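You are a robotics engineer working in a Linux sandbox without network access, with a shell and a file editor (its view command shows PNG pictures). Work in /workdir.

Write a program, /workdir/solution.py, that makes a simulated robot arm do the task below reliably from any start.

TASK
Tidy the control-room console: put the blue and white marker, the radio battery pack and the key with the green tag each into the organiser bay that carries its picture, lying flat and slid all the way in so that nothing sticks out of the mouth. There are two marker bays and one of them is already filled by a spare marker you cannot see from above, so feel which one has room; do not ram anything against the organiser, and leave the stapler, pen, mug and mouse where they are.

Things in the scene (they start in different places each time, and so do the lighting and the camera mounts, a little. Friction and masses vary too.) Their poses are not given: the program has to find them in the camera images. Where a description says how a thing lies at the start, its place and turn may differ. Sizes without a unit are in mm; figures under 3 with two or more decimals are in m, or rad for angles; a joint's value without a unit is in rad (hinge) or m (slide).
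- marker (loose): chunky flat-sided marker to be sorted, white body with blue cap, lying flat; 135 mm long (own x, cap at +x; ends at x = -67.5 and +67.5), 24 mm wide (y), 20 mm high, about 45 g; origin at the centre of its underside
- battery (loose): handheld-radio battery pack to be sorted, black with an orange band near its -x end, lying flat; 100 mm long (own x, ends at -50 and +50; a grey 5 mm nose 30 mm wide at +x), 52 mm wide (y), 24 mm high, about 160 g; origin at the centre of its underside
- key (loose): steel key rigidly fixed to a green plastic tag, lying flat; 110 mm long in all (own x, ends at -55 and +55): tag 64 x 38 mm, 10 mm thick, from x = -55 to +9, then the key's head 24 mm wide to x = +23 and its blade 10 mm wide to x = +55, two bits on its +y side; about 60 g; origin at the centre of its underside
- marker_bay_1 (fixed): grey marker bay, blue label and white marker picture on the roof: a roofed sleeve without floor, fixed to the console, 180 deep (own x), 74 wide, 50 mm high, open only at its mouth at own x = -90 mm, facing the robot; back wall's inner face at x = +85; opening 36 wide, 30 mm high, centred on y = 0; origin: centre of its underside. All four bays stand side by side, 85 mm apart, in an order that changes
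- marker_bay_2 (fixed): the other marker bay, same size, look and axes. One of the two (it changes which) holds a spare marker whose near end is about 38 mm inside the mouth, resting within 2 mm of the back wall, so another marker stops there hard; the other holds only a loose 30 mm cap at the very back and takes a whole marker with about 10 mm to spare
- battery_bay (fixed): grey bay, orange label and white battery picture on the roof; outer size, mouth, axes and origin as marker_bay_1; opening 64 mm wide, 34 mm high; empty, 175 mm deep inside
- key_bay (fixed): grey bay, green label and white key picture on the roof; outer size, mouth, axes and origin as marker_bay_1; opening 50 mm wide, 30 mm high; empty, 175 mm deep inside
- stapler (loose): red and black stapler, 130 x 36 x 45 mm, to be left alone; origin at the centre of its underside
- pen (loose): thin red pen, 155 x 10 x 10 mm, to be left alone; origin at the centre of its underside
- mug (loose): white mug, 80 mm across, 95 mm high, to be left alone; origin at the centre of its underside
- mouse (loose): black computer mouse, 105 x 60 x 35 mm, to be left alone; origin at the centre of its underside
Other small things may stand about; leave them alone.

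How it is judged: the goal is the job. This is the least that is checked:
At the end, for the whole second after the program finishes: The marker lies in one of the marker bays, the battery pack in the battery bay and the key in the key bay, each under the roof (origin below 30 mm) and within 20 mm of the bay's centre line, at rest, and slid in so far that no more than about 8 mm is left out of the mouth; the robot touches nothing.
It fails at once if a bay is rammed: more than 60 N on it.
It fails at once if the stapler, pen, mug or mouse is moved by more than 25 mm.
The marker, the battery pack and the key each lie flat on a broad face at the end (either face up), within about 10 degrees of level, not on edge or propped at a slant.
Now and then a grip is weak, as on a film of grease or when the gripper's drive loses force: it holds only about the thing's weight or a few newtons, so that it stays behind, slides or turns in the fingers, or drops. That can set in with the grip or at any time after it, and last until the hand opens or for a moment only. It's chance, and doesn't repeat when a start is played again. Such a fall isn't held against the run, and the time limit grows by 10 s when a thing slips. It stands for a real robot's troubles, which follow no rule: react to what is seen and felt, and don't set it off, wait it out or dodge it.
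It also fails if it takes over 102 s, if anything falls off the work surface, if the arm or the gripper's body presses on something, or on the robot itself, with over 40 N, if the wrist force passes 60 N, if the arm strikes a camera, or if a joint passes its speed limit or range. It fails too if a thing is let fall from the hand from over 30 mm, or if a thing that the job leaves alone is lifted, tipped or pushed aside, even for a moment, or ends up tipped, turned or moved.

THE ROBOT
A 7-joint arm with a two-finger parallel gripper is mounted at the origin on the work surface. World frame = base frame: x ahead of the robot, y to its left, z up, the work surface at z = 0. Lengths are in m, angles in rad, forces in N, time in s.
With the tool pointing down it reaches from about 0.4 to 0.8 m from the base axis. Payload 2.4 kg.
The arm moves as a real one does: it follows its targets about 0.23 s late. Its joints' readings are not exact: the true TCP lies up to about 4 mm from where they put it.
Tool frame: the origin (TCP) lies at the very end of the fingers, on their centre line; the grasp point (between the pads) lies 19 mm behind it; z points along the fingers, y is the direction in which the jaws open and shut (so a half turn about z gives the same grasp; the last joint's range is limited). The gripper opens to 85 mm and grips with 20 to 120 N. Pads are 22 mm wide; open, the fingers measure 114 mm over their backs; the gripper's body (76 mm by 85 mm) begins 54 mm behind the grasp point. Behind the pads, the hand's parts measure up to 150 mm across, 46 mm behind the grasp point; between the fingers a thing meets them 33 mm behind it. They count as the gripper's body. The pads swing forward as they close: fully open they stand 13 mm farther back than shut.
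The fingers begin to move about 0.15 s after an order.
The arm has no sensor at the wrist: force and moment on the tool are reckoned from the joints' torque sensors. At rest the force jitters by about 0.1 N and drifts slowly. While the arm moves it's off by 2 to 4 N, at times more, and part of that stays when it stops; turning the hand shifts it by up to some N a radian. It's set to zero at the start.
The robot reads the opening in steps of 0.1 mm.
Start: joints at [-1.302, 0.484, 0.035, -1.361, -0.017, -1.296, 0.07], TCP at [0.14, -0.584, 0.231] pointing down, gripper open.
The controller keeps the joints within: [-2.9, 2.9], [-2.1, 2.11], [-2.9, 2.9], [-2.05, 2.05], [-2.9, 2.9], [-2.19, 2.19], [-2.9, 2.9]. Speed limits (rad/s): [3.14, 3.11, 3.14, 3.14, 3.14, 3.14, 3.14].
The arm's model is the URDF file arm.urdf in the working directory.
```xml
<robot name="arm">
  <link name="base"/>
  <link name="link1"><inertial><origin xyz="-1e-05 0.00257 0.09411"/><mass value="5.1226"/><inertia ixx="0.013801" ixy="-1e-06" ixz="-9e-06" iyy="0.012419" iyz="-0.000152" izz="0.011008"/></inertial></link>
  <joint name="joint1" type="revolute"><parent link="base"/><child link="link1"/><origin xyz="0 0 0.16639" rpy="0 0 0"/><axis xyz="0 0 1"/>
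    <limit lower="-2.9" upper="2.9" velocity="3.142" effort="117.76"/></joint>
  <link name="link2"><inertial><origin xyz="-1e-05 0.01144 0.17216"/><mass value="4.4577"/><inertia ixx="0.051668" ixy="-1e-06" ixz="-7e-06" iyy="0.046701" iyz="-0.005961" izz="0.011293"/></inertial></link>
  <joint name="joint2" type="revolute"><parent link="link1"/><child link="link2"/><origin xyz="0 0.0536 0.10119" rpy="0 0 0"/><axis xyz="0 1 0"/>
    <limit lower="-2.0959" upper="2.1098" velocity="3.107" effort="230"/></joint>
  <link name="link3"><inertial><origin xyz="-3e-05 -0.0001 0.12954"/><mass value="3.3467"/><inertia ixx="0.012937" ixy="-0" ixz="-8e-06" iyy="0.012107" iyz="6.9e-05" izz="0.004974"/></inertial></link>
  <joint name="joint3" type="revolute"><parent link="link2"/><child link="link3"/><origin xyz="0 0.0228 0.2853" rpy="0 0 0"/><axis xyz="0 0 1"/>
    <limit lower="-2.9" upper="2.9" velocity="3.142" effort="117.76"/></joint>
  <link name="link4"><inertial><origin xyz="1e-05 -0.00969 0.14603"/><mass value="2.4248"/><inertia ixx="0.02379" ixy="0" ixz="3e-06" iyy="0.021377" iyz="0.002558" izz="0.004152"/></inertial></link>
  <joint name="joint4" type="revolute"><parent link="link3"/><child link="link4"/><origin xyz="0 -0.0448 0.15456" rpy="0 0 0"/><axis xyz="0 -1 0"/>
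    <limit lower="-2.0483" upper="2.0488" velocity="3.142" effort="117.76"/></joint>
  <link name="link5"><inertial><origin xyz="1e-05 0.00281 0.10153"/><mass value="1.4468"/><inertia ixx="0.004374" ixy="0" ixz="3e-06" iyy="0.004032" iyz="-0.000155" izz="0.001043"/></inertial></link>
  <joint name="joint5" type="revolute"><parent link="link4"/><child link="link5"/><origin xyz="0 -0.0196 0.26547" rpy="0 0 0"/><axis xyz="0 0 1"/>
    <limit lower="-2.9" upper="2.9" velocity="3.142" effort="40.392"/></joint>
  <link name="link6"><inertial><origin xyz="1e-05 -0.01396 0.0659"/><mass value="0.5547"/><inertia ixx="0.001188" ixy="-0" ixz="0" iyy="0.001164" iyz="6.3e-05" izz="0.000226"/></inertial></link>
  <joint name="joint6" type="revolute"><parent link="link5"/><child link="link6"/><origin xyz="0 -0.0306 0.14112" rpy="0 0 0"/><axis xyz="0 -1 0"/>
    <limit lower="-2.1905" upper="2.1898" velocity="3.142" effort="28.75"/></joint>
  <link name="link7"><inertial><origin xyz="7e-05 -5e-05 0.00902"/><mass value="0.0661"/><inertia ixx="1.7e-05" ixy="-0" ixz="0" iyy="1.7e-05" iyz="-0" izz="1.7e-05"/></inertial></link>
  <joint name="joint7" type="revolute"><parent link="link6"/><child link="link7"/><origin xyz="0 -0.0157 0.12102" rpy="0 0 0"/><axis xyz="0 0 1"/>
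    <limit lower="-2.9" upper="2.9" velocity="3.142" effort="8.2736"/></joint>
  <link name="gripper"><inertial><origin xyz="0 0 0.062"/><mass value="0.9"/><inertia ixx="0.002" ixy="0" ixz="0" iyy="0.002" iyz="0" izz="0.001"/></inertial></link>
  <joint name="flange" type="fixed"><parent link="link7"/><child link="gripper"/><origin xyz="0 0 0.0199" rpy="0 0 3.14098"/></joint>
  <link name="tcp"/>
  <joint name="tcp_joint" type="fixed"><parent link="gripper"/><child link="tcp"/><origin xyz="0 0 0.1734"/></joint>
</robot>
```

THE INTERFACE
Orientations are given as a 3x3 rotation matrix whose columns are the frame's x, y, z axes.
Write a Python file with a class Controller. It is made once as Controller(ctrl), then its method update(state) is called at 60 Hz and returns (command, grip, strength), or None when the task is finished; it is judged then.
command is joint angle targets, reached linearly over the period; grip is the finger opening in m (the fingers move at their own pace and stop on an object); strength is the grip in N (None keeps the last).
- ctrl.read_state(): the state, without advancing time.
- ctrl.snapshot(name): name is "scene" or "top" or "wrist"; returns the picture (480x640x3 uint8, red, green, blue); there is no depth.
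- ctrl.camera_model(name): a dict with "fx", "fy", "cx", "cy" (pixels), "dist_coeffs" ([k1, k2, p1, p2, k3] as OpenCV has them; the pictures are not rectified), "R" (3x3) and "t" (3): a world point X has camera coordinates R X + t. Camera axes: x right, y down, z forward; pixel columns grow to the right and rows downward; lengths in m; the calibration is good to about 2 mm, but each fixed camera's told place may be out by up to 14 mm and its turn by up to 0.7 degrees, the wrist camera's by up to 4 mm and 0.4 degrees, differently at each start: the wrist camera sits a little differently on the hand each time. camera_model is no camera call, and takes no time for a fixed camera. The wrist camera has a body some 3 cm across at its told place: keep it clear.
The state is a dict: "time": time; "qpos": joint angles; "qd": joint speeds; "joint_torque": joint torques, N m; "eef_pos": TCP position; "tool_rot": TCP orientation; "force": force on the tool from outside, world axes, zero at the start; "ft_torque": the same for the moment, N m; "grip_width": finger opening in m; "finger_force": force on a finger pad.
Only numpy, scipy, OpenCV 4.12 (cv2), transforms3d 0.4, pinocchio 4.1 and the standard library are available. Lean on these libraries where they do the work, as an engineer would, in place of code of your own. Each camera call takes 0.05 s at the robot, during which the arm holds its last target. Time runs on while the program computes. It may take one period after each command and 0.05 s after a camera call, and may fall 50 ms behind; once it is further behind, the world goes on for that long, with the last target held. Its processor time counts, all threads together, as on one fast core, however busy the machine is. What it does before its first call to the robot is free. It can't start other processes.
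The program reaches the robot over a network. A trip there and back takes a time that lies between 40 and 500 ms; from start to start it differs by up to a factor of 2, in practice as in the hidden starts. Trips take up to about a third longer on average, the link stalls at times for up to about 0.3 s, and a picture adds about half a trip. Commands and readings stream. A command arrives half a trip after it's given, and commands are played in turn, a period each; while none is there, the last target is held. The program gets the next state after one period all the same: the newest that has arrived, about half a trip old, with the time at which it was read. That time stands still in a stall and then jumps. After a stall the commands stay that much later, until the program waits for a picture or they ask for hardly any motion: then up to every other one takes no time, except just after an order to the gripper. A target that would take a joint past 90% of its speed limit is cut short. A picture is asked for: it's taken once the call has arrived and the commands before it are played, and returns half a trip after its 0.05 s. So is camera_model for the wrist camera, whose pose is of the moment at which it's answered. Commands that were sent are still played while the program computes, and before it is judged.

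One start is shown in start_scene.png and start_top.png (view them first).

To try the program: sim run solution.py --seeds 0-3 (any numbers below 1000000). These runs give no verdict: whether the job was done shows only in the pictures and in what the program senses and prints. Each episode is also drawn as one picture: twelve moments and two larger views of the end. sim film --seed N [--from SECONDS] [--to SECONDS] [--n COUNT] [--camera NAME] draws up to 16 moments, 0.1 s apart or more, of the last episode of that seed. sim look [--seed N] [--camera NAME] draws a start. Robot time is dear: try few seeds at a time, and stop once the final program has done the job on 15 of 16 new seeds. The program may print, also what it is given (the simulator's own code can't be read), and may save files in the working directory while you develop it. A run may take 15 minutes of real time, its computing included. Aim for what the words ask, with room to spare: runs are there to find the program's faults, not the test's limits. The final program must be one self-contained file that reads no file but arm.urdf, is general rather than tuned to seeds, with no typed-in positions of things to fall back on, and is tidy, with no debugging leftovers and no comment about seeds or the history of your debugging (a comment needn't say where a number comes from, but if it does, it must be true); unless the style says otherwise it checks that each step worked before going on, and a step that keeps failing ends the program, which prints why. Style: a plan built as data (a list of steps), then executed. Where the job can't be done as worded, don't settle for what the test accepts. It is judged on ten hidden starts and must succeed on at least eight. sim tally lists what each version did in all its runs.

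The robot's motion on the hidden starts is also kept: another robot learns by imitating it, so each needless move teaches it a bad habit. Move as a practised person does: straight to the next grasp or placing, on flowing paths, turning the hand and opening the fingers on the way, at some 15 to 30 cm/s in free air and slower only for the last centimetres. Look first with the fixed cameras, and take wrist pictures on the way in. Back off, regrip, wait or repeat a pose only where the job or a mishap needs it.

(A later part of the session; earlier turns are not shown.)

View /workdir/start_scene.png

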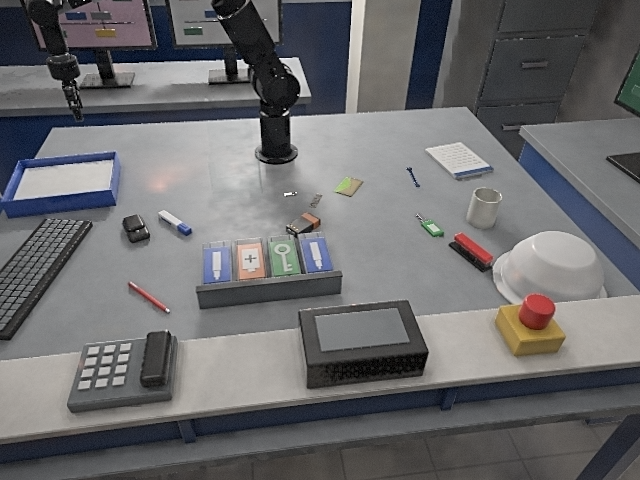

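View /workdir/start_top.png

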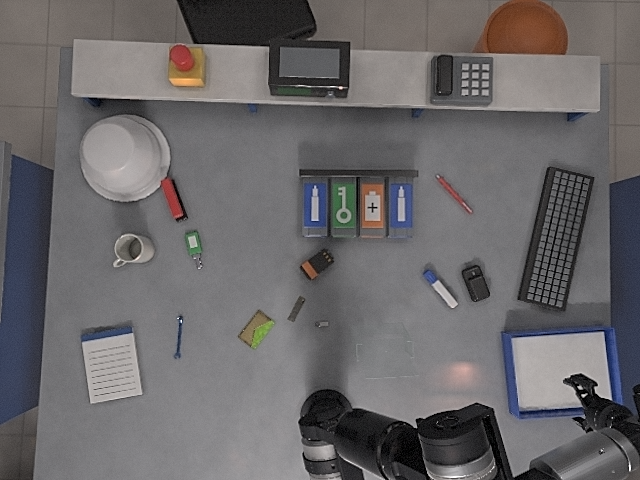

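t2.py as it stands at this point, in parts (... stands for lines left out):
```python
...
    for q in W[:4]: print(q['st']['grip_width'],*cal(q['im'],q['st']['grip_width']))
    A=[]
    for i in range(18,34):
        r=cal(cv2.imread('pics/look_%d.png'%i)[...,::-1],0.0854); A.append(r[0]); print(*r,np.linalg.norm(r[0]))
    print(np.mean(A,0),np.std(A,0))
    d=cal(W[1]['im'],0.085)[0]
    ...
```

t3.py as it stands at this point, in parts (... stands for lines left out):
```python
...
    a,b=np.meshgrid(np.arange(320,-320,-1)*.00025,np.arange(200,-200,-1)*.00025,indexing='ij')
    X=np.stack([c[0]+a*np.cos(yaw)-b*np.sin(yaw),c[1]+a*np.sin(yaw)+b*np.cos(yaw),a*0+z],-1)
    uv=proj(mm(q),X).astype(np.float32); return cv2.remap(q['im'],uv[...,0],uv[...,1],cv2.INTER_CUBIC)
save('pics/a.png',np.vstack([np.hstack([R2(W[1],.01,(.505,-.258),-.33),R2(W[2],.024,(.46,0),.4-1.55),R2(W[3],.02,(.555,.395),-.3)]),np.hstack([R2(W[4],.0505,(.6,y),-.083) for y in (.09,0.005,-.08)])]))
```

```bash
cd /workdir; cat > solution.py <<'E'
"""Put the marker, the battery pack and the key into their organiser bays.

The top camera gives the layout, from which a list of steps is built and then executed.
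Each item is measured with the wrist camera, picked up behind its middle, fed nose first
into its bay, let go, and pushed home with the fingertips.  The hand leans back for the
push, as upright its knuckles would meet the roof before the item is in.  A step that
goes wrong raises a Mishap, and the rest of the plan is rebuilt from what is then seen.

A pose is (x, y, z, yaw, pitch), nose up positive.  A hand pose has a sixth entry, the
elbow's swivel (joint 3); its x axis points to the wrist camera's side, its z axis up
along the fingers.  Units are m, rad, N and s.
"""
from collections import Counter, deque, namedtuple
from dataclasses import dataclass
from itertools import permutations, product

import cv2
import numpy as np
import pinocchio as pin
from scipy.optimize import least_squares
from scipy.signal.windows import hann

cv2.setNumThreads(1)

X, Y, Z, YAW, PITCH, SWIVEL = range(6)
PERIOD = 1 / 60
MAX_MISHAPS = 5             # for one item

# Motion
FAST, NEAR, SLOW, FEEL = 0.28, 0.12, 0.05, 0.012
TURN_RATES = np.array([1.7, 0.9, 0.9])      # yaw, pitch, swivel
BLEND_TIME = 0.33
LEAD_TIME = 0.10            # targets run ahead by this much to offset the servo lag
SWIVELS = (-0.75, -1.05, -0.45, -0.15)      # a swung-out elbow reaches nearer to the base
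JOINT_LIMITS = np.array([2.86, 2.06, 2.86, 2.025, 2.86, 2.15, 2.86])
INNER_RADIUS = 0.43         # paths bend round the base outside this radius
CLEAR_Z, LOOK_Z, SURVEY_Z = 0.07, 0.09, 0.15
BUMP_FORCE, FEEL_FORCE = 12.0, 6.0

# Hand
FULL_OPEN = 0.085
PAD_HALF, FINGER_THICKNESS, FINGER_LENGTH, KNUCKLE_HALF = 0.011, 0.0145, 0.038, 0.020
RELEASE_GAP = 0.010

# Organiser; its pose is that of the middle of its row of mouths
BAY_Y = np.array([-1.5, -0.5, 0.5, 1.5]) * 0.085
BAY_LENGTH, BAY_HEIGHT, ORGANISER_HALF = 0.180, 0.050, 0.1645
LABEL_X, LABEL_HALF, LABEL_Z = (0.024, 0.156), 0.032, 0.0505
STAGE_GAP, STAGE_LIFT = 0.015, 0.012        # a carried item arrives this far out and up
SPARE_DEPTH = 0.040         # where the spare marker stops another one
HOME_DEPTH = 0.003          # how far past the mouth an item's tail is pushed
CLUTTER_HEIGHT = 0.045      # taken for everything that is only known from the top picture

# RGB weights that give about 1 across a faint edge of that colour
CONTRASTS = {
    "blue": np.array([-0.5, -0.5, 1]) / 35,
    "green": np.array([-0.5, 1, -0.5]) / 25,
    "orange": np.array([1, 0, -1]) / 40,
    "light": np.ones(3) / 75,
    "dark": -np.ones(3) / 60,
    "steel": np.ones(3) / 75,               # may be lighter or darker than the console
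}
HUES = {"blue": (103, 125), "green": (52, 85), "orange": (5, 18)}


class Mishap(Exception):
    """A step did not work; the plan has to be rebuilt."""


class Bump(Mishap):
    """The hand met resistance."""


class Failure(Exception):
    """The job cannot be finished."""


# ---------------------------------------------------------------- geometry

def wrap(angle):
    return (angle + np.pi) % (2 * np.pi) - np.pi


def to_world(pose, points):
    """Points (N, 3) given in the frame of a pose, or of each of a stack of poses."""
    x, y, z, yaw, pitch = (np.asarray(pose)[..., i, None] for i in range(5))
    a, b, c = np.asarray(points, float).T
    ahead, up = a * np.cos(pitch) - c * np.sin(pitch), a * np.sin(pitch) + c * np.cos(pitch)
    return np.stack([x + ahead * np.cos(yaw) - b * np.sin(yaw),
                     y + ahead * np.sin(yaw) + b * np.cos(yaw), z + up], -1)


def to_local(pose, points):
    """Plan coordinates (ahead, left) of world points, seen from a pose or a stack of poses."""
    pose, points = np.asarray(pose), np.asarray(points)
    dx, dy = points[..., X] - pose[..., X, None], points[..., Y] - pose[..., Y, None]
    cos, sin = np.cos(pose[..., YAW, None]), np.sin(pose[..., YAW, None])
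    return dx * cos + dy * sin, dy * cos - dx * sin


def shifted(pose, ahead=0.0, left=0.0, up=0.0):
    """A pose moved along its own heading, across it and upward."""
    result = np.array(pose, float)
    cos, sin = np.cos(pose[YAW]), np.sin(pose[YAW])
    result[:3] += ahead * cos - left * sin, ahead * sin + left * cos, up
    return result


def at_height(pose, z):
    return shifted(pose, up=z - pose[Z])


def box_distance(pose, points, x0, x1, half_width):
    """Plan distance of world points from a rectangle fixed to a pose."""
    ahead, left = to_local(pose, points)
    return np.hypot(np.maximum(np.maximum(x0 - ahead, ahead - x1), 0),
                    np.maximum(np.abs(left) - half_width, 0))


def grid(*axes):
    return np.stack(np.meshgrid(*axes, indexing="ij"), -1).reshape(-1, len(axes))


def span(low, high, step):
    return np.linspace(low, high, int(np.ceil((high - low) / step - 1e-6)) + 1)


def poses_around(pose, ahead, left, turn):
    """Candidate poses within the given distances and angle of a pose."""
    offsets = grid(span(-ahead, ahead, 0.003), span(-left, left, 0.003), [0], span(-turn, turn, 0.05))
    return np.c_[to_world(pose, offsets[:, :3]), pose[YAW] + offsets[:, 3], np.zeros(len(offsets))]


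def pad_setback(opening):
    """How far the fingertips stand behind the TCP; they swing on 57.5 mm links."""
    return 0.0572 - np.sqrt(0.0575 ** 2 - (opening / 2 - 0.0055) ** 2)


# ---------------------------------------------------------------- things

class Outline:
    """Points on the edges of a thing's coloured top faces, with their outward normals."""

    def __init__(self, *faces, step=0.005):
        rows = []
        for colour, x0, x1, y, half, z, walls in faces:
            sides = {"back": ([x0], span(y - half + 0.003, y + half - 0.003, step / 2), (-1, 0)),
                     "front": ([x1], span(y - half + 0.003, y + half - 0.003, step / 2), (1, 0)),
                     "right": (span(x0 + 0.003, x1 - 0.003, step), [y - half], (0, -1)),
                     "left": (span(x0 + 0.003, x1 - 0.003, step), [y + half], (0, 1))}
            for side, (xs, ys, normal) in sides.items():
                rows += [(point, (*normal, 0), CONTRASTS[colour], side in walls, colour == "steel")
                         for point in grid(xs, ys, [z])]
        self.points, self.normals, self.weights, self.wall, self.steel = map(np.array, zip(*rows))


@dataclass(eq=False)
class Item:
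    name: str
    length: float
    width: float
    height: float
    colour: str             # of its bay's label and of its own coloured part
    colour_x: float         # middle of that part
    outline: Outline
    reversible: bool        # either end may go in first
    grasp_offsets: tuple    # TCP behind the item's middle, best first
    tip_height: float       # fingertips above the console in the grasp
    strength: float
    feed_depth: float       # nose past the mouth when it is let go
    push_opening: float
    push_height: float      # lowest corner of the pads in the push
    push_pitch: float
    pose: np.ndarray = None
    measured: bool = False  # pose comes from the latest wrist picture
    stowed: bool = False

    def footprint(self, pose=None):
        xs, ys = (span(-size / 2, size / 2, 0.006) for size in (self.length, self.width))
        return to_world(self.pose if pose is None else pose, grid(xs, ys, [self.height]))


def make_items():
    sides = ("left", "right")
    marker = Outline(("light", -0.0675, 0.0255, 0, 0.012, 0.019, (*sides, "back")),
                     ("blue", 0.0255, 0.0675, 0, 0.012, 0.019, (*sides, "front")))
    battery = Outline(("dark", -0.050, -0.042, 0, 0.026, 0.024, (*sides, "back")),
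                      ("orange", -0.042, -0.020, 0, 0.026, 0.024, sides),
                      ("dark", -0.020, 0.045, 0, 0.026, 0.024, (*sides, "front")))
    key = Outline(("green", -0.055, 0.009, 0, 0.019, 0.0095, (*sides, "back", "front")),
                  ("light", -0.045, -0.011, 0, 0.011, 0.010, ()),
                  ("steel", 0.009, 0.023, 0, 0.012, 0.007, ()),
                  ("steel", 0.023, 0.055, 0, 0.005, 0.007, ()))
    return [
        Item("marker", 0.135, 0.024, 0.020, "blue", 0.0465, marker, reversible=True,
             grasp_offsets=(0.027, 0.040, 0.052), tip_height=0.005, strength=20, feed_depth=0.047,
             push_opening=0.0, push_height=0.005, push_pitch=0.35),
        Item("battery", 0.100, 0.052, 0.024, "orange", -0.031, battery, reversible=True,
             grasp_offsets=(0.015, 0.025, 0.033), tip_height=0.007, strength=35, feed_depth=0.038,
             push_opening=0.012, push_height=0.005, push_pitch=0.35),
        Item("key", 0.110, 0.038, 0.010, "green", -0.023, key, reversible=False,
             grasp_offsets=(0.030, 0.040), tip_height=0.0025, strength=20, feed_depth=0.058,
             push_opening=0.008, push_height=0.0012, push_pitch=0.31),
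    ]


def label_outline(colours):
    return Outline(*((colour, *LABEL_X, y, LABEL_HALF, LABEL_Z, ()) for colour, y in zip(colours, BAY_Y)),
                   step=0.012)


# ---------------------------------------------------------------- vision

class View:
    """An undistorted picture with its camera, and a mask of where the scene can be seen."""

    def __init__(self, image, model, rotation, centre):
        self.matrix = np.array([[model["fx"], 0, model["cx"]], [0, model["fy"], model["cy"]], [0, 0, 1]])
        self.image = cv2.undistort(image, self.matrix, np.asarray(model["dist_coeffs"], float))
        self.rotation, self.centre = rotation, centre
        self.clear = np.zeros(image.shape[:2], np.uint8)
        self.clear[4:-4, 4:-4] = 1

    def project(self, points):
        rays = (points - self.centre) @ (self.matrix @ self.rotation).T
        return rays[..., :2] / np.maximum(rays[..., 2:], 1e-3)

    def sample(self, points):
        """Colours at world points (M, N, 3), and whether each can be seen."""
        pixels = self.project(points).astype(np.float32)
        return (cv2.remap(self.image, pixels, None, cv2.INTER_LINEAR).astype(np.float32),
                cv2.remap(self.clear, pixels, None, cv2.INTER_NEAREST) > 0)

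    def hide(self, corners):
        """Mask out what a convex body covers."""
        hull = cv2.convexHull(self.project(corners).round().astype(np.int32))
        cv2.fillConvexPoly(self.clear, hull, 0)

    def plan(self, z):
        """The working area as seen at height z: world points, colours and visibility."""
        xs, ys = span(0.27, 0.87, 0.003), span(-0.63, 0.63, 0.003)
        points = grid(xs, ys, [z]).reshape(len(xs), len(ys), 3)
        return (points, *self.sample(points))

    def patches(self, colour, z, smallest, largest):
        """Middles of the patches of a colour whose longer side is within the given sizes."""
        points, rgb, seen = self.plan(z)
        hsv = cv2.cvtColor(rgb.astype(np.uint8), cv2.COLOR_RGB2HSV)
        mask = cv2.inRange(hsv, (HUES[colour][0], 70, 40), (HUES[colour][1], 255, 255)) * seen
        boxes = map(cv2.minAreaRect, cv2.findContours(mask, cv2.RETR_EXTERNAL, cv2.CHAIN_APPROX_SIMPLE)[0])
        return [points[int(round(row)), int(round(column))] for (column, row), size, _ in boxes
                if smallest <= max(size) * 0.003 <= largest and min(size) >= 2]

    def wall_shown(self, pose, outline):
        """How wide the wall below each edge point looks; negative if it is turned away."""
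        ahead, left = to_local(pose, self.centre[None])
        toward = ((ahead - outline.points[:, X]) * outline.normals[:, X]
                  + (left - outline.points[:, Y]) * outline.normals[:, Y])
        return toward * outline.wall * outline.points[:, Z] / self.centre[Z]


def best_match(view, outline, poses):
    """The candidate pose whose edges show best, and its score from 0 to 1."""
    poses, reach = np.asarray(poses), 0.0035
    edge = to_world(poses, outline.points)
    normal = to_world(poses, outline.points + outline.normals) - edge
    beyond = reach + np.maximum(view.wall_shown(poses, outline), 0)
    inner, inner_seen = view.sample(edge - reach * normal)
    outer, outer_seen = view.sample(edge + beyond[..., None] * normal)
    contrast = np.einsum("pnc,nc->pn", inner - outer, outline.weights)
    contrast = np.clip(np.where(outline.steel, np.abs(contrast), contrast), 0, 1)
    scores = np.where(inner_seen & outer_seen, contrast, 0.4).mean(1)
    return poses[scores.argmax()], scores.max()


def find_edges(view, edge, normal, weights, reach):
    """The steepest fall in colour along each normal, and whether it is a real edge."""
    offsets = np.linspace(-reach, reach, 33)
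    rgb, seen = view.sample(edge[:, None] + offsets[:, None] * normal[:, None])
    profile = cv2.GaussianBlur(np.einsum("nsc,nc->ns", rgb, weights), (7, 1), 1.2)
    fall = profile[:, :-2] - profile[:, 2:]
    rows, peak = np.arange(len(edge)), fall[:, 1:-1].argmax(1) + 1
    before, top, after = (fall[rows, peak + i] for i in (-1, 0, 1))
    fraction = np.clip(0.5 * (before - after) / (before - 2 * top + after - 1e-9), -1, 1)
    offset = offsets[peak + 1] + fraction * (offsets[1] - offsets[0])
    strength = profile[rows, np.maximum(peak - 5, 0)] - profile[rows, np.minimum(peak + 7, 32)]
    return edge + offset[:, None] * normal, seen.all(1), strength > 0.5


def fit_outline(view, outline, start, spread):
    """Refine a pose on the picture's edges; None unless they pin it down.

    spread says how far each entry of the pose may be expected to lie from start.
    """
    pose, spread = np.array(start[:5]), np.asarray(spread)
    usable = ~outline.steel & (view.wall_shown(pose, outline) < 0.0007)
    points, normals, weights = outline.points[usable], outline.normals[usable], outline.weights[usable]
    for reach in (0.005, 0.003):
        edge = to_world(pose, points)
        normal = to_world(pose, points + normals) - edge
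        found, seen, real = find_edges(view, edge, normal, weights, reach)
        good = seen & real
        if good.sum() < 12:
            return None
        # Each edge found spans a plane with the camera, in which the model's point must lie.
        along = np.cross(normal[good], [0, 0, 1])
        plane = np.cross(along, found[good] - view.centre)
        plane /= np.linalg.norm(plane, axis=1, keepdims=True)

        def misfit(change):
            moved = to_world(start[:5] + change * spread, points[good])
            return np.r_[np.sum((moved - view.centre) * plane, 1) / (reach / 6), change / 3]

        result = least_squares(misfit, (pose - start[:5]) / spread, loss="soft_l1", max_nfev=8)
        pose = start[:5] + result.x * spread
    close = np.abs(result.fun[:-5]) * reach / 6 < 0.0012
    crosswise = normals[good][close, X] != 0
    pinned = crosswise.sum() >= 4 and (~crosswise).sum() >= 6
    return pose if pinned and close.sum() > 0.55 * seen.sum() else None


def find_organiser(view):
    """The organiser's pose and the colours of its bays from right to left."""
    labels = [(colour, point) for colour in HUES for point in view.patches(colour, LABEL_Z, 0.11, 0.15)]
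    matches = []
    for colours in sorted(set(permutations(("blue", "blue", "orange", "green")))):
        poses = [shifted([*point[:2], 0, yaw, 0], -np.mean(LABEL_X), -y)
                 for (colour, point), (wanted, y) in product(labels, zip(colours, BAY_Y))
                 if colour == wanted for yaw in span(-0.5, 0.5, 0.02)]
        if poses:
            matches.append((*best_match(view, label_outline(colours), poses), colours))
    pose, score, colours = max(matches, key=lambda match: match[1], default=(None, 0, None))
    if score < 0.6:
        raise Failure("the organiser's labels are not in the top picture")
    fitted = fit_outline(view, label_outline(colours), pose, [0.005, 0.005, 1e-5, 0.03, 1e-5])
    return (pose if fitted is None else fitted), colours


def find_item(view, item):
    """The best pose for an item at any patch of its colour, and its score."""
    matches = [(None, 0.0)]
    for point in view.patches(item.colour, item.height, 0.015, 0.085):
        poses = [shifted([*point[:2], 0, yaw, 0], -item.colour_x) for yaw in span(-np.pi, np.pi, 0.07)]
        rough = best_match(view, item.outline, poses)[0]
        turned = rough + [0, 0, 0, np.pi, 0]
        poses = [poses_around(pose, 0.006, 0.006, 0.1) for pose in (rough, shifted(turned, -2 * item.colour_x))]
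        matches.append(best_match(view, item.outline, np.vstack(poses)))
    return max(matches, key=lambda match: match[1])


def find_clutter(view, items):
    """Points of whatever else stands out from the console in the top picture."""
    points, rgb, seen = view.plan(0.02)
    ground = cv2.medianBlur(rgb.astype(np.uint8), 81).astype(np.float32) + 1
    brightness = rgb.mean(2) / ground.mean(2)
    mask = seen & ((brightness < 0.55) | (brightness > 1.6) | (np.ptp(rgb - ground, axis=2) > 35))
    mask = cv2.morphologyEx(mask.astype(np.uint8), cv2.MORPH_OPEN, np.ones((2, 2), np.uint8))
    clutter = points[::2, ::2][mask[::2, ::2] > 0]
    for item in items:
        clutter = clutter[box_distance(item.pose, clutter, -item.length / 2, item.length / 2, item.width / 2) > 0.02]
    clutter[:, Z] = CLUTTER_HEIGHT
    return clutter


def locate_camera(view, opening):
    """The wrist camera's place in the hand's frame, from the outline of the open pads."""
    z = pad_setback(opening)
    tips = grid(span(-0.008, 0.008, 0.0015), [-opening / 2, opening / 2], [z])
    backs = grid([-PAD_HALF], [-opening / 2, opening / 2], z + span(0.004, 0.022, 0.0015))
    points = np.vstack([tips, backs])
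    normal = np.array([[0, 0, -1.0]] * len(tips) + [[-1.0, 0, 0]] * len(backs))
    along = np.cross(normal, [0, 1, 0])
    weights = np.tile(CONTRASTS["dark"], (len(points), 1))
    told = view.centre
    for reach in (0.006, 0.003, 0.0015):
        across = np.cross(along, points - view.centre)
        across *= np.sign(np.sum(across * normal, 1, keepdims=True)) / np.linalg.norm(across, axis=1, keepdims=True)
        found, _, _ = find_edges(view, points, across, weights, reach)
        error = np.sum((found - points) * across, 1)
        result = least_squares(lambda shift: across @ shift + error, np.zeros(3), loss="cauchy",
                               f_scale=reach / 6, x_scale=1e-3, gtol=1e-12)
        view.centre = view.centre + result.x
    if np.median(np.abs(result.fun)) > 0.0004 or np.linalg.norm(view.centre - told) > 0.008:
        print("The pads are not clear in the wrist picture; using the camera's told place.")
        return told
    return view.centre


def hand_bodies(opening):
    """Convex bodies, in the hand's frame, that cover what the wrist camera sees of the hand."""
    y, z = opening / 2 - 0.001, pad_setback(opening)
    bodies = [grid([-0.03, 0.031], [-0.05, 0.05], [0.094, 0.11])]
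    for side in ([1, 1, 1], [1, -1, 1]):
        finger = grid([-0.012, 0.012], [y, y + 0.017], [z - 0.001, z + 0.04])
        links = np.vstack([grid([-0.021, 0.021], [y + 0.001, y + 0.035], [z + 0.036]),
                           grid([-0.021, 0.021], [0.005, 0.075], [0.10])])
        bodies += [finger * side, links * side]
    return bodies


# ---------------------------------------------------------------- the arm

Via = namedtuple("Via", "pose speed grip", defaults=(FAST, None))   # grip: ordered on the way there


def travel_time(start, end, speed=FAST):
    change = np.abs(end - start)
    return np.maximum(np.linalg.norm(change[..., :3], axis=-1) / speed, (change[..., 3:] / TURN_RATES).max(-1))


def sweep(start, end, bow=(0, 0), turn_bias=0.0):
    """Poses from start to end, bowed sideways, turning early or late and keeping off the base."""
    share = np.linspace(0, 1, 25)[:, None]
    poses = start + share * (end - start)
    poses[:, :2] += 4 * share * (1 - share) * bow
    poses[:, YAW] += turn_bias * (share * (1 - share))[:, 0] * (end[YAW] - start[YAW])
    radius = np.hypot(poses[:, X], poses[:, Y])
    least = np.linspace(min(radius[0], INNER_RADIUS), min(radius[-1], INNER_RADIUS), len(poses))
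    poses[:, :2] *= np.maximum(least / radius, 1)[:, None]
    return poses


class Arm:
    """Kinematics, sensing and motion.  Whatever takes time is a generator, one yield a period."""

    FLIP = np.diag([1.0, -1.0, -1.0])       # between the tool's frame and the hand's
    MOVING = [0, 1, 3, 4, 5, 6]

    def __init__(self, ctrl):
        self.model = pin.buildModelFromUrdf("arm.urdf")
        self.data = self.model.createData()
        self.tcp = self.model.getFrameId("tcp")
        self.ctrl = ctrl
        self.forces = deque(maxlen=45)
        self.sense(ctrl.read_state())
        self.joints = np.array(self.state["qpos"])
        self.pose = np.r_[self.actual, self.joints[2]]      # as commanded
        self.grip, self.strength = FULL_OPEN, 20
        self.camera = None                                  # model, rotation, place on the hand

    def sense(self, state):
        self.state = state
        self.forces.append(np.array(state["force"]))
        self.opening = state["grip_width"]
        axis = np.asarray(state["tool_rot"])[:, 0]
        self.actual = np.r_[state["eef_pos"], np.arctan2(axis[Y], axis[X]), np.arcsin(axis[Z])]

    def solve(self, pose, joints, iterations):
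        """Newton steps toward a hand pose; the joint angles and the error before the last step."""
        rotation = pin.rpy.rpyToMatrix(0.0, -pose[PITCH], pose[YAW]) @ self.FLIP
        joints = joints.copy()
        joints[2] = pose[SWIVEL]
        for _ in range(iterations):
            jacobian = pin.computeFrameJacobian(self.model, self.data, joints, self.tcp,
                                                pin.LOCAL_WORLD_ALIGNED)[:, self.MOVING]
            tcp = pin.updateFramePlacement(self.model, self.data, self.tcp)
            error = np.r_[pose[:3] - tcp.translation, pin.log3(rotation @ tcp.rotation.T)]
            step = np.linalg.solve(jacobian.T @ jacobian + 1e-5 * np.eye(6), jacobian.T @ error)
            joints[self.MOVING] += step / max(1, np.abs(step).max() / 0.4)
        return joints, np.linalg.norm(error)

    def reaches(self, pose):
        bearing, swivel = np.arctan2(pose[Y], pose[X]), pose[SWIVEL]
        guess = np.array([bearing - 0.8 * swivel, 0.7, swivel, -1.8, -0.9 * swivel, -0.8,
                          bearing - pose[YAW] + 0.7 * swivel])
        joints, error = self.solve(pose, guess, 8)
        return error < 1e-3 and bool(np.all(np.abs(joints) < JOINT_LIMITS))

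    def postures(self, *poses):
        """For poses of one heading: for each way round that works, the same as hand poses."""
        for yaw in wrap(poses[0][YAW]) + np.array([0, -2 * np.pi, 2 * np.pi]):
            for swivel in SWIVELS if abs(yaw) < 5 else ():
                hands = [np.r_[pose[:3], yaw, pose[PITCH], swivel] for pose in poses]
                if all(map(self.reaches, hands)):
                    yield hands
                    break

    def posture(self, *poses):
        """The reachable hand poses that take the least turning."""
        hands = min(self.postures(*poses), key=lambda h: abs(h[0][YAW] - self.pose[YAW]), default=None)
        if hands is None:
            raise Failure(f"the arm does not reach {np.round(poses[0][:4], 3)}")
        return hands

    def command(self, pose):
        joints = self.solve(pose, self.joints, 2)[0]
        self.joints = np.clip(joints, -JOINT_LIMITS - 0.01, JOINT_LIMITS + 0.01)

    def move(self, vias, watch=None):
        """Flow through the vias with rounded corners, calling watch each period."""
        poses = np.array([self.pose] + [via.pose for via in vias])
        times = np.r_[0, np.cumsum(travel_time(poses[:-1], poses[1:], np.array([via.speed for via in vias])) + 1e-6)]
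        window = hann(int(BLEND_TIME / PERIOD) | 1)
        ticks = np.arange(-BLEND_TIME, times[-1] + BLEND_TIME + PERIOD, PERIOD)
        path = np.array([np.convolve(np.interp(ticks, times, column), window / window.sum(), "valid")
                         for column in poses.T]).T
        targets = path + LEAD_TIME * np.gradient(path, PERIOD, axis=0)
        for tick, self.pose, target in zip(ticks[len(window) // 2:], path, targets):
            for begins, via in zip(times, vias):
                if via.grip is not None and tick >= begins:
                    self.grip = via.grip
            self.command(target)
            yield
            if watch:
                watch()
        self.pose = poses[-1]
        self.command(self.pose)

    def wait(self, seconds, until=None, watch=None):
        """Hold still for a time or until a condition holds; returns whether it did."""
        for _ in range(int(round(seconds / PERIOD))):
            if until and until():
                return True
            yield
            if watch:
                watch()
        return False

    def arrive(self, watch=None):
        """Wait for the readings to catch up with the commanded pose."""
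        arrived = yield from self.wait(1.5, lambda: np.linalg.norm(self.actual[:3] - self.pose[:3]) < 0.001, watch)
        if not arrived:
            self.give_way()
            raise Bump("the hand is held back")

    def give_way(self):
        """Drop the rest of a motion and stay where the hand is."""
        self.pose = np.r_[self.actual[:3], self.pose[3:]]
        self.command(self.pose)

    def guard(self, limit=BUMP_FORCE):
        """A watch for a sudden force; the reading drifts, so it is compared with its recent past."""
        def watch():
            forces = np.array(self.forces)
            change = np.linalg.norm(forces[-2:].mean(0) - np.median(forces[:-12], axis=0))
            if change > limit:
                self.give_way()
                raise Bump(f"the hand met {change:.0f} N")
        return watch

    def calibrate(self):
        """Find the wrist camera's place on the hand.  The arm must be at rest and the hand open."""
        image, model = self.ctrl.snapshot("wrist"), self.ctrl.camera_model("wrist")
        hand = np.asarray(self.state["tool_rot"]) @ self.FLIP
        rotation = np.asarray(model["R"])
        told = hand.T @ (-rotation.T @ model["t"] - self.state["eef_pos"])
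        view = View(image, model, rotation @ hand, told)
        self.camera = model, view.rotation, locate_camera(view, self.opening)

    def top_view(self):
        image, model = self.ctrl.snapshot("top"), self.ctrl.camera_model("top")
        rotation = np.asarray(model["R"])
        return View(image, model, rotation, -rotation.T @ model["t"])

    def wrist_view(self):
        """A wrist picture with the hand masked out.  Afterwards, actual is the pose it is taken from."""
        image = self.ctrl.snapshot("wrist")
        self.sense(self.ctrl.read_state())
        model, rotation, place = self.camera
        hand, tcp = np.asarray(self.state["tool_rot"]) @ self.FLIP, self.actual[:3]
        view = View(image, model, rotation @ hand.T, tcp + hand @ place)
        for body in hand_bodies(self.opening):
            view.hide(tcp + body @ hand.T)
        return view


# ---------------------------------------------------------------- the job

Step = namedtuple("Step", "action item")
Grasp = namedtuple("Grasp", "look hand opening")
Hold = namedtuple("Hold", "item ahead below turn")      # the item's middle and heading, from the hand

FETCH = ("look", "grasp")
STOW = ("carry", "feed", "release", "push")


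class Controller:
    def __init__(self, ctrl):
        self.items = make_items()
        self.arm = Arm(ctrl)
        self.organiser = self.colours = self.clutter = None
        self.surveyed = False       # the organiser has been measured with the wrist camera
        self.hold = None
        self.bays = {}              # item -> the bay it is on its way to, or in
        self.full = set()
        self.program = self.run()

    def update(self, state):
        self.arm.sense(state)
        try:
            next(self.program)
        except StopIteration:
            return None
        return self.arm.joints.copy(), self.arm.grip, self.arm.strength

    def run(self):
        """Execute the plan step by step, and rebuild it after a mishap."""
        mishaps = Counter()
        try:
            self.read_layout()
            plan = self.make_plan()
            while plan:
                step = plan.popleft()
                try:
                    yield from getattr(self, step.action)(step.item)
                    if step.action == "recover":
                        plan = self.make_plan()
                except Mishap as mishap:
                    item = next(iter(mishap.args[1:]), step.item)
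                    print(f"{step.action} {item.name}: {mishap.args[0]}")
                    mishaps[item] += 1
                    if mishaps[item] > MAX_MISHAPS:
                        raise Failure(f"'{step.action}' keeps failing for the {item.name}") from None
                    plan = deque([Step("recover", item)])
            print("All three items are in their bays.")
        except Failure as failure:
            print(f"Giving up: {failure}.")

    # ------------------------------------------------------------ the scene

    def read_layout(self):
        view = self.arm.top_view()
        self.arm.calibrate()
        self.organiser, self.colours = find_organiser(view)
        self.hide_organiser(view)
        for item in self.items:
            item.pose, score = find_item(view, item)
            if score < 0.45:
                raise Failure(f"the {item.name} is not in the top picture")
        clutter = find_clutter(view, self.items)
        self.clutter = clutter[box_distance(self.organiser, clutter, 0, BAY_LENGTH, ORGANISER_HALF) > 0.02]

    def hide_organiser(self, view):
        corners = grid([-0.003, BAY_LENGTH], [-ORGANISER_HALF, ORGANISER_HALF], [0, BAY_HEIGHT])
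        view.hide(to_world(self.organiser, corners))

    def measure_organiser(self, view):
        """Refine the organiser's pose.  The first time, the whole layout moves with it."""
        outline, start = label_outline(self.colours), self.organiser
        if not self.surveyed:
            start = best_match(view, outline, poses_around(start, 0.036, 0.036, 0))[0]
        pose = fit_outline(view, outline, start, [0.005, 0.005, 0.004, 0.005 if self.surveyed else 0.03, 1e-5])
        if pose is None:
            return
        if not self.surveyed:
            self.clutter[:, :2] += pose[:2] - self.organiser[:2]
            for item in self.items:
                item.pose[:3] += pose[:3] - self.organiser[:3]
        self.organiser, self.surveyed = pose, True

    def measure_item(self, view, item):
        """Refine the pose of an item that lies on the console; returns whether it was seen."""
        self.hide_organiser(view)
        for search in (lambda: best_match(view, item.outline, poses_around(item.pose, 0.018, 0.018, 0.1)),
                       lambda: find_item(view, item)):
            pose, score = search()
            if score > 0.5:
                pose = fit_outline(view, item.outline, at_height(pose, self.organiser[Z]),
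                                   [0.005, 0.005, 0.0005, 0.05, 1e-5])
                if pose is not None:
                    item.pose, item.measured = pose, True
                    return True
        return False

    def obstacles(self, item):
        """Points (x, y, height) on everything in the way of handling an item."""
        xs, ys = span(0, BAY_LENGTH, 0.008), span(-ORGANISER_HALF, ORGANISER_HALF, 0.008)
        walls = np.vstack([grid([0], ys, [BAY_HEIGHT]), grid(xs, ys[[0, -1]], [BAY_HEIGHT]),
                           grid(xs[::3], ys[::3], [BAY_HEIGHT])])
        others = [other.footprint() for other in self.items if other is not item and not other.stowed]
        return np.vstack([self.clutter, to_world(self.organiser, walls), *others])

    def mouth(self, bay):
        return shifted(self.organiser, left=BAY_Y[bay])

    def bays_for(self, item):
        return [bay for bay, colour in enumerate(self.colours) if colour == item.colour and bay not in self.full]

    def in_lane(self, points, item, bay):
        """Whether points lie in the strip that hand and item need in front of a bay."""
        half_width = (item.width + RELEASE_GAP) / 2 + FINGER_THICKNESS
        return box_distance(self.mouth(bay), points, -item.length - STAGE_GAP, 0, half_width).min() < 0.008

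    def open_bays(self, item, others):
        return [bay for bay in self.bays_for(item)
                if not any(self.in_lane(other.footprint(), item, bay) for other in others if other is not item)]

    def entered(self, item):
        """The bay that an item's nose is in and how deep, or (None, 0)."""
        ahead, left = to_local(self.organiser, to_world(item.pose, grid([-item.length / 2, item.length / 2], [0], [0])))
        depth, bay = ahead.max(), int(np.abs(BAY_Y - left[ahead.argmax()]).argmin())
        inside = depth > 0 and np.abs(left - BAY_Y[bay]).max() < 0.025
        return (bay, depth) if inside else (None, 0.0)

    def held_pose(self, hand):
        pose = shifted(hand[:5], self.hold.ahead, up=-self.hold.below)
        pose[YAW] += self.hold.turn
        return pose

    def feeding_pose(self, bay, depth, lift):
        """The hand's pose that has the held item's nose at a depth in a bay."""
        nose = self.hold.ahead + self.hold.item.length / 2
        return shifted(self.mouth(bay), depth - nose, up=self.hold.below + lift)

    # ------------------------------------------------------------ planning

    def make_plan(self):
        """The steps that finish the job.  Items that lie in front of a bay are cleared first."""
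        waiting = [item for item in self.items if not item.stowed]
        in_the_way = list(waiting)
        steps = []
        while waiting:
            def priority(item):
                bays = self.open_bays(item, in_the_way)
                held = not steps and self.hold is not None and self.hold.item is item
                distance = box_distance(self.organiser, item.footprint(), 0, 0, 0.1).min()
                return not held, not bays, item not in in_the_way and not bays, bays != self.bays_for(item), distance

            item = min(waiting, key=priority)
            held = not priority(item)[0]
            bay, depth = self.entered(item)
            fetch = () if held else FETCH
            if bay in self.bays_for(item) and not held:
                self.bays[item] = bay
                actions = ("push",) if depth > item.feed_depth - 0.003 else fetch + STOW[1:]
            elif self.open_bays(item, in_the_way):
                actions = fetch + STOW
            elif item in in_the_way:
                actions = fetch + ("park",)
            else:
                raise Failure(f"there is no way to the {item.name}'s bay")
            steps += [Step(action, item) for action in actions]
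            in_the_way = [other for other in in_the_way if other is not item]
            if actions[-1] == "push":
                waiting.remove(item)
        if not self.surveyed:
            steps.insert(0, Step("survey", steps[0].item))
        return deque(steps + [Step("inspect", None)])

    def choose_grasp(self, item):
        """The grasp with room for the fingers that takes the least turning."""
        obstacles = self.obstacles(item)
        obstacles = obstacles[np.linalg.norm(obstacles[:, :2] - item.pose[:2], axis=1) < 0.15]
        rise = obstacles[:, Z] - item.pose[Z] - item.tip_height - FINGER_LENGTH
        flare = np.maximum(1.3 * rise, 0)       # above the pads, the fingers' backs slope outward
        half_length = np.where(rise > -0.003, KNUCKLE_HALF, PAD_HALF)
        turns = (0, np.pi) if item.reversible else (0,)
        if self.entered(item)[0] is not None and item.reversible:
            turns = [min(turns, key=lambda turn: abs(wrap(item.pose[YAW] + turn - self.organiser[YAW])))]
        options = []
        for turn, (rank, offset) in product(turns, enumerate(item.grasp_offsets)):
            pose = shifted(item.pose + [0, 0, 0, turn, 0], -offset, up=item.tip_height - pad_setback(item.width))
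            for (look, hand), gap in product(self.arm.postures(at_height(shifted(pose, -0.022), LOOK_Z), pose),
                                             (0.009, 0.005)):
                half_width = item.width / 2 + gap + FINGER_THICKNESS + flare
                room = box_distance(hand, obstacles, -half_length, half_length, half_width).min(initial=1)
                cost = (abs(hand[YAW] - self.arm.pose[YAW]) + abs(hand[YAW] - self.organiser[YAW])
                        + 0.3 * rank - 50 * gap + 600 * max(0.008 - room, 0) + 5 * (room == 0))
                options.append((cost, Grasp(look, hand, item.width + 2 * gap)))
        if not options:
            raise Failure(f"the {item.name} is out of reach")
        return min(options, key=lambda option: option[0])[1]

    def carry_route(self, goal):
        """Vias that bring the held item to a hand pose, quickly and no higher than need be."""
        item, start, vias = self.hold.item, self.arm.pose, []
        bay, depth = self.entered(item)
        if bay is not None:
            start = self.arm.posture(at_height(shifted(start, -depth - STAGE_GAP), start[Z] + 0.002))[0]
            vias.append(Via(start, NEAR))
        obstacles = self.obstacles(item)
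        obstacles = obstacles[box_distance(sweep(start, goal), obstacles, 0, 0, 0).min(0) < 0.2]

        def distances(hands):
            ends = self.hold.ahead - item.length / 2, self.hold.ahead + item.length / 2
            return np.minimum(box_distance(hands, obstacles, *ends, item.width / 2),
                              box_distance(hands, obstacles, -PAD_HALF, PAD_HALF, item.width / 2 + FINGER_THICKNESS))

        margin = np.clip(0.7 * distances(np.array([start, goal])).min(0), 0.001, 0.015)
        backward = -np.array([np.cos(self.organiser[YAW]), np.sin(self.organiser[YAW])])
        routes = []
        for bow, turn_bias in product((0, 0.035, 0.07), (0, -0.9, 0.9)):
            hands = sweep(start, goal, bow * backward, turn_bias)
            tops = np.where(distances(hands) < margin, obstacles[:, Z], self.organiser[Z])
            tops = tops.max(1, initial=self.organiser[Z])
            progress = np.r_[0, np.cumsum(travel_time(hands[:-1], hands[1:]))]
            ramps = (tops - 0.15 * np.maximum(np.abs(progress[:, None] - progress) - 0.1, 0)).max(1)
            ridge = np.minimum(np.maximum.accumulate(ramps), np.maximum.accumulate(ramps[::-1])[::-1])
            hands[:, Z] = ridge + self.hold.below + STAGE_LIFT + 0.008 * np.sin(np.linspace(0, np.pi, len(hands)))
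            routes.append((progress[-1] + 20 * ridge.max() + 0.1 * abs(turn_bias), hands))
        hands = min(routes, key=lambda route: route[0])[1]
        return vias + [Via(hands[0], NEAR), *map(Via, hands[1:]), Via(goal, NEAR)]

    def free_route(self, goal, grip):
        """Vias for the empty hand: up and clear of the organiser, then across to a pose."""
        start, vias = self.arm.pose, []
        if start[Z] < CLEAR_Z:
            if start[PITCH] > 0.01:
                out = shifted(start, -0.028, up=0.012)
                out[PITCH] *= 0.7
                vias.append(Via(out, NEAR))
                start = shifted(out, -0.008)
                start[PITCH] *= 0.4
            start = at_height(start, CLEAR_Z)
            vias.append(Via(start))
        return vias + [Via(pose, FAST, grip) for pose in sweep(start, goal)[1:]]

    def parking_place(self, item):
        """The nearest hand pose that lays the held item down clear of everything and of all lanes."""
        obstacles = self.obstacles(item)
        lanes = [(other, bay) for other in self.items if other is not item and not other.stowed
                 for bay in self.bays_for(other)]
        places = to_world(self.organiser, grid(span(-0.13, -0.04, 0.015), span(-0.45, 0.45, 0.02), [self.hold.below]))
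        ends = self.hold.ahead - item.length / 2, self.hold.ahead + item.length / 2
        for place in sorted(places, key=lambda place: np.linalg.norm(place - self.arm.pose[:3])):
            hand = np.r_[place, self.organiser[YAW], 0]
            spot = to_world(hand, grid(span(*ends, 0.01), [-item.width / 2 - 0.008, item.width / 2 + 0.008], [0]))
            if (box_distance(hand, obstacles, *ends, item.width / 2 + 0.02).min() > 0.012
                    and not any(self.in_lane(spot, *lane) for lane in lanes)
                    and any(self.arm.postures(shifted(hand, -0.025)))):
                return self.arm.posture(hand)[0]
        raise Failure(f"there is no free place to put the {item.name} aside")

    # ------------------------------------------------------------ shared motions and checks

    def view_from(self, pose, grip):
        yield from self.arm.move(self.free_route(pose, grip))
        yield from self.arm.wait(0.12)
        return self.arm.wrist_view()

    def holding(self, limit=None):
        """A watch for the held item leaving the fingers, and for a bump if a limit is given."""
        guard = limit and self.arm.guard(limit)

        def watch():
            item = self.hold.item
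            if self.arm.opening < item.width - 0.006:
                self.hold = None
                raise Mishap("it slipped out of the fingers")
            item.pose = at_height(self.held_pose(self.arm.actual), self.organiser[Z])
            item.pose[PITCH] = 0
            if guard:
                guard()
        return watch

    def close_on(self, item):
        """Grip the item that lies between the fingers."""
        arm = self.arm
        arm.grip, arm.strength = 0.0, item.strength
        yield from arm.wait(2.0, lambda: arm.opening < item.width - 0.006 or (
            arm.opening < item.width + 0.002 and arm.state["finger_force"] > 0.4 * item.strength))
        item.measured = False
        if abs(arm.opening - item.width) > 0.003:
            width, arm.grip = arm.opening, min(max(arm.opening, item.width) + RELEASE_GAP, FULL_OPEN)
            yield from arm.wait(0.5)
            raise Mishap(f"the fingers closed to {1000 * width:.0f} mm")
        turn = np.pi * (abs(wrap(item.pose[YAW] - arm.pose[YAW])) > np.pi / 2)
        self.hold = Hold(item, to_local(arm.pose, item.pose[None])[0][0], arm.pose[Z] - item.pose[Z], turn)

    def let_go(self):
        item, self.hold = self.hold.item, None
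        self.arm.grip = item.width + RELEASE_GAP
        opened = yield from self.arm.wait(2.0, lambda: self.arm.opening > item.width + 0.002)
        if not opened:
            raise Failure("the fingers do not open")

    def set_down(self):
        """Lower the held item until it rests on the console, and let go."""
        rest = at_height(self.arm.pose, self.organiser[Z] + self.hold.below + 0.0005)
        try:
            yield from self.arm.move([Via(rest, 0.02)], self.arm.guard(FEEL_FORCE))
            yield from self.arm.arrive(self.arm.guard(FEEL_FORCE))
        except Bump:
            pass                # it touched down early, which is as good
        yield from self.let_go()

    # ------------------------------------------------------------ steps

    def survey(self, item):
        """On the way to the first item, measure the organiser, and the item if it lies near."""
        grasp = self.choose_grasp(item)
        ahead, left = to_local(self.organiser, item.pose[None])
        aim = shifted(self.organiser, np.clip(ahead[0] / 2, -0.04, 0), np.clip(left[0], -0.13, 0.13), SURVEY_Z)
        aim[YAW] += np.clip(grasp.hand[YAW] - aim[YAW], -1.5, 1.5)
        view = yield from self.view_from(self.arm.posture(shifted(aim, -0.045))[0], FULL_OPEN)
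        self.measure_organiser(view)
        if not self.surveyed:
            raise Mishap("the organiser's labels are not in the wrist picture")
        self.measure_item(view, item)

    def look(self, item):
        """Measure an item from above its grasp, unless that has just been done."""
        if not item.measured:
            grasp = self.choose_grasp(item)
            view = yield from self.view_from(grasp.look, grasp.opening)
            if not self.measure_item(view, item):
                raise Mishap("it is not where it was")

    def grasp(self, item):
        grasp = self.choose_grasp(item)
        turning = abs(grasp.hand[YAW] - self.arm.pose[YAW]) > 0.3 or self.arm.grip > grasp.opening + 0.01
        above = at_height(grasp.hand, CLEAR_Z if turning else 0.055)
        vias = [Via(pose, FAST, grasp.opening) for pose in sweep(self.arm.pose, above)[1:]]
        vias += [Via(shifted(grasp.hand, up=0.018), 0.18), Via(grasp.hand, SLOW)]
        yield from self.arm.move(vias, self.arm.guard())
        yield from self.close_on(item)

    def carry(self, item):
        """Bring the item before its bay, and see that it still sits in the hand as it was taken."""
        bays = self.open_bays(item, [other for other in self.items if not other.stowed])
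        if not bays:
            raise Mishap("its bay is blocked")
        bay = self.bays[item] = min(bays, key=lambda bay: np.linalg.norm(self.mouth(bay)[:2] - item.pose[:2]))
        goal = self.arm.posture(self.feeding_pose(bay, -STAGE_GAP, STAGE_LIFT))[0]
        yield from self.arm.move(self.carry_route(goal), self.holding())
        view = self.arm.wrist_view()
        self.holding()()
        expected = self.held_pose(self.arm.actual)
        start = best_match(view, item.outline, poses_around(expected, 0.009, 0, 0))[0]
        pose = fit_outline(view, item.outline, start, [0.005, 0.005, 0.003, 0.02, 0.04])
        ahead = to_local(self.arm.actual, pose[None])[0][0] if pose is not None else None
        if (pose is None or abs(pose[PITCH]) > 0.07 or abs(pose[Z] - expected[Z]) > 0.004
                or abs(ahead - self.hold.ahead) > 0.006):
            yield from self.set_down()
            raise Mishap("it has moved in the fingers")
        self.hold = self.hold._replace(ahead=ahead)

    def feed(self, item):
        """Slide the held item's nose into the bay.  A marker feels its way past the spare's place."""
        arm, bay = self.arm, self.bays[item]
        depth = min(item.feed_depth, self.hold.ahead + item.length / 2 - KNUCKLE_HALF - 0.005)
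        stations = [(-0.005, 0.003, NEAR), (0.006, 0.0025, SLOW), (depth, 0.0015, 0.08)]
        if item.name == "marker":
            stations[2:] = [(SPARE_DEPTH - 0.008, 0.002, 0.08), (depth, 0.0015, FEEL)]
        bay_entered, already = self.entered(item)
        stations = [station for station in stations[:-1] if bay_entered is None or station[0] > already] + stations[-1:]
        hands = arm.posture(*(self.feeding_pose(bay, *station[:2]) for station in stations))
        watch = self.holding(FEEL_FORCE if item.name == "marker" else BUMP_FORCE)
        try:
            yield from arm.move([Via(hand, station[2]) for hand, station in zip(hands, stations)], watch)
            yield from arm.arrive(watch)
        except Bump:
            if self.met_spare(item):
                raise Mishap("this bay is taken") from None
            yield from arm.move([Via(shifted(arm.pose, -0.01), SLOW)])
            yield from self.set_down()
            raise

    def met_spare(self, item):
        """Note a bay as full if a marker has stopped where the spare one begins."""
        bay, depth = self.entered(item)
        if item.name != "marker" or abs(depth - SPARE_DEPTH) > 0.004:
            return False
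        self.full = {bay}
        return True

    def release(self, item):
        """Let go, and see how deep the item really lies: in a weak grip it may have stayed behind."""
        expected = self.entered(item)[1]
        yield from self.let_go()
        view = self.arm.wrist_view()
        self.measure_organiser(view)
        self.hide_organiser(view)
        start = best_match(view, item.outline, poses_around(at_height(item.pose, self.organiser[Z]), 0.012, 0, 0))[0]
        pose = fit_outline(view, item.outline, start, [0.005, 0.005, 0.0005, 0.02, 1e-5])
        if pose is None:
            raise Mishap("it does not lie where it was let go")
        item.pose = pose
        bay, depth = self.entered(item)
        if depth < expected - 0.003 and self.met_spare(item):
            yield from self.close_on(item)
            raise Mishap("this bay is taken")
        if bay != self.bays[item] or depth < expected - 0.01:
            raise Mishap("it has stayed behind")

    def push(self, item):
        """Get behind the item's tail, close the fingers and push it just past the mouth."""
        arm, mouth = self.arm, self.mouth(self.bays[item])

        def pushing(depth, pitch):
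            """The hand's pose that has the front corner of the pads at a depth in the bay."""
            pose = shifted(mouth, depth - PAD_HALF * np.cos(pitch), up=item.push_height + PAD_HALF * np.sin(pitch))
            pose[PITCH] = pitch
            return pose

        tail = self.entered(item)[1] - item.length
        pitch = next((pitch for pitch in item.push_pitch * np.array([1, 0.75, 0.5, 0.25])
                      if arm.reaches(np.r_[pushing(tail - 0.015, pitch), SWIVELS[0]])), 0.0)
        behind, nearly, home = arm.posture(pushing(tail - 0.008, pitch),
                                           pushing(max(HOME_DEPTH - 0.01, tail), item.push_pitch),
                                           pushing(HOME_DEPTH, item.push_pitch))
        if arm.pose[Z] < CLEAR_Z / 2:
            vias = [Via(behind, 0.16)]
        else:
            vias = self.free_route(at_height(behind, 0.04), item.push_opening) + [Via(behind, SLOW)]
        yield from arm.move(vias, arm.guard())
        arm.grip, arm.strength = item.push_opening, 20
        if not (yield from arm.wait(1.5, lambda: arm.opening < item.width - 0.003)):
            arm.grip = item.width + RELEASE_GAP
            yield from arm.wait(0.5)
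            raise Mishap("the fingers did not get behind it")
        item.measured = False
        try:
            yield from arm.move([Via(nearly, NEAR), Via(home, 0.025)], arm.guard())
            yield from arm.arrive(arm.guard(FEEL_FORCE))
        except Bump:
            short = to_local(arm.actual, home[None])[0][0]
            item.pose = shifted(mouth, HOME_DEPTH - short + item.length / 2) + [0, 0, 0, np.pi * (
                abs(wrap(item.pose[YAW] - mouth[YAW])) > np.pi / 2), 0]
            if short > HOME_DEPTH:
                raise
        item.stowed = True

    def park(self, item):
        """Put the held item aside, out of the way of the others."""
        place = self.parking_place(item)
        yield from self.arm.move(self.carry_route(shifted(place, up=0.006)), self.holding())
        item.pose = self.held_pose(place)
        yield from self.set_down()

    def inspect(self, _):
        """Withdraw, and see that nothing sticks out of a mouth."""
        left = to_local(self.organiser, self.arm.pose[None])[1][0]
        pose = shifted(self.organiser, -0.085, np.clip(left, -0.07, 0.07), 0.12)
        pose[PITCH] = 0.15
        view = yield from self.view_from(self.arm.posture(pose)[0], self.arm.grip)
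        for item in self.items:
            mouth = self.mouth(self.bays[item])
            inner = grid([-0.006, -0.004], span(-0.006, 0.006, 0.002), [item.height])
            outer = grid([-0.006, -0.004], [-item.width / 2 - 0.014, item.width / 2 + 0.014], [0])
            inside, beside = (np.median(view.sample(to_world(mouth, points)[None])[0][0], axis=0)
                              for points in (inner, outer))
            tails = {"marker": ("light", "blue"), "battery": ("dark",), "key": ("green",)}[item.name]
            if max((inside - beside) @ CONTRASTS[colour] for colour in tails) > 1.3:
                item.stowed = False
                raise Mishap("it sticks out of the mouth", item)

    def recover(self, item):
        """Find an item that is not in the hand: from just above, or else with the top camera."""
        if self.hold is not None or not self.surveyed:
            return
        heading = self.organiser[YAW] if self.entered(item)[0] is not None else self.arm.pose[YAW]
        for height in (0.11, 0.22):
            pose = shifted([*item.pose[:2], height, heading, 0], -0.05)
            pose[:2] *= max(1, 0.39 / np.hypot(*pose[:2]))
            view = yield from self.view_from(self.arm.posture(pose)[0], item.width + 0.018)
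            if self.measure_item(view, item):
                return
        raise Mishap("it is not to be seen")
E
cat > mkdev.py <<'E'
import sys
extra=open(sys.argv[1]).read() if len(sys.argv)>1 else ''
open('dev.py','w').write(open('solution.py').read()+'''
import pickle, time, os
np.set_printoptions(precision=4,suppress=True,linewidth=170)
_C=Controller
class Rec:
    def __init__(s,c): s.c=c; s.pics=[]
    def read_state(s): return s.c.read_state()
    def camera_model(s,n): return s.c.camera_model(n)
    def snapshot(s,n): return s.c.snapshot(n)
_fit=fit_outline; FITS=[]; NOW=['',0]
def fit_outline(view,outline,start,spread):
    r=_fit(view,outline,start,spread)
    FITS.append(dict(step=NOW[0],t=NOW[1],view=dict(view.__dict__,clear=view.clear.copy()),outline=outline.__dict__,start=np.array(start),spread=spread,r=r))
    return r
class Controller(_C):
    def __init__(s,c):
        s.log=[]; s.ev=[]
        for n in 'survey look grasp carry feed release push park inspect recover'.split():
            def w(item,n=n):
                NOW[0]=n+' '+(item.name if item else ''); s.ev.append((len(s.log),s.arm.state['time'],NOW[0]))
                yield from getattr(_C,n)(s,item)
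                if n=='release': print('  depth',item.name,s.entered(item),'lat',to_local(s.mouth(s.bays[item]),item.pose[None])[1],'org',s.organiser)
                if n=='survey': print('  org',s.organiser,s.colours,'cam',s.arm.camera[2])
            setattr(s,n,w)
        _C.__init__(s,c)
    def update(s,st):
        NOW[1]=st['time']; t=time.process_time()
        r=_C.update(s,st)
        s.log.append(dict(st,cmd=s.arm.pose.copy(),grip=s.arm.grip,cpu=time.process_time()-t,step=NOW[0],q=s.arm.joints.copy()))
        if r is None:
            print(' | '.join('%.1f %s'%e[1:] for e in s.ev))
            f='data/run_%d.pkl'%(time.time()*1000%1e8); print(f)
            pickle.dump(dict(log=s.log,ev=s.ev,fits=FITS,clutter=s.clutter,org=s.organiser,bays={i.name:b for i,b in s.bays.items()}),open(f,'wb'))
        return r
'''+extra)
E
cat > t4.py <<'E'
import solution as S, pickle, glob, cv2, numpy as np, time
np.set_printoptions(precision=4,suppress=True,linewidth=170)
d=pickle.load(open(sorted(glob.glob('data/d_*'))[0],'rb'))
class C:
    def __init__(s,top,w): s.im=dict(top=top,wrist=w)
    def read_state(s): return d['state']
    def camera_model(s,n): return d[n+'_m']
    def snapshot(s,n): return s.im[n]
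out=[]
for k,i in enumerate([1,2,3]+list(range(6,18))):
    c=S.Controller(C(cv2.imread('pics/look_%d.png'%i)[...,::-1].copy(),cv2.imread('pics/look_%d.png'%(18+k))[...,::-1].copy()))
    t=time.process_time(); c.read_layout(); t=time.process_time()-t
    v=c.arm.top_view(); im=v.image.copy(); c.hide_organiser(v)
    print(round(t,2),c.arm.camera[2]-[.0815,.0013,.143],c.organiser[[0,1,3]],[round(S.find_item(v,it)[1],2) for it in c.items],[s.action[0]+s.item.name[0] for s in c.make_plan() if s.action in('push','park')])
    for p in v.project(c.clutter).astype(int): cv2.circle(im,tuple(p),0,(255,0,255))
    for it in c.items:
        for p in v.project(S.to_world(it.pose,it.outline.points)).astype(int): cv2.circle(im,tuple(p),0,(255,255,0))
    out.append(im[120:390,90:540])
cv2.imwrite('pics/a.png',np.vstack([np.hstack(out[i:i+3]) for i in range(0,15,3)])[...,::-1])
E
python3 t4.py
```

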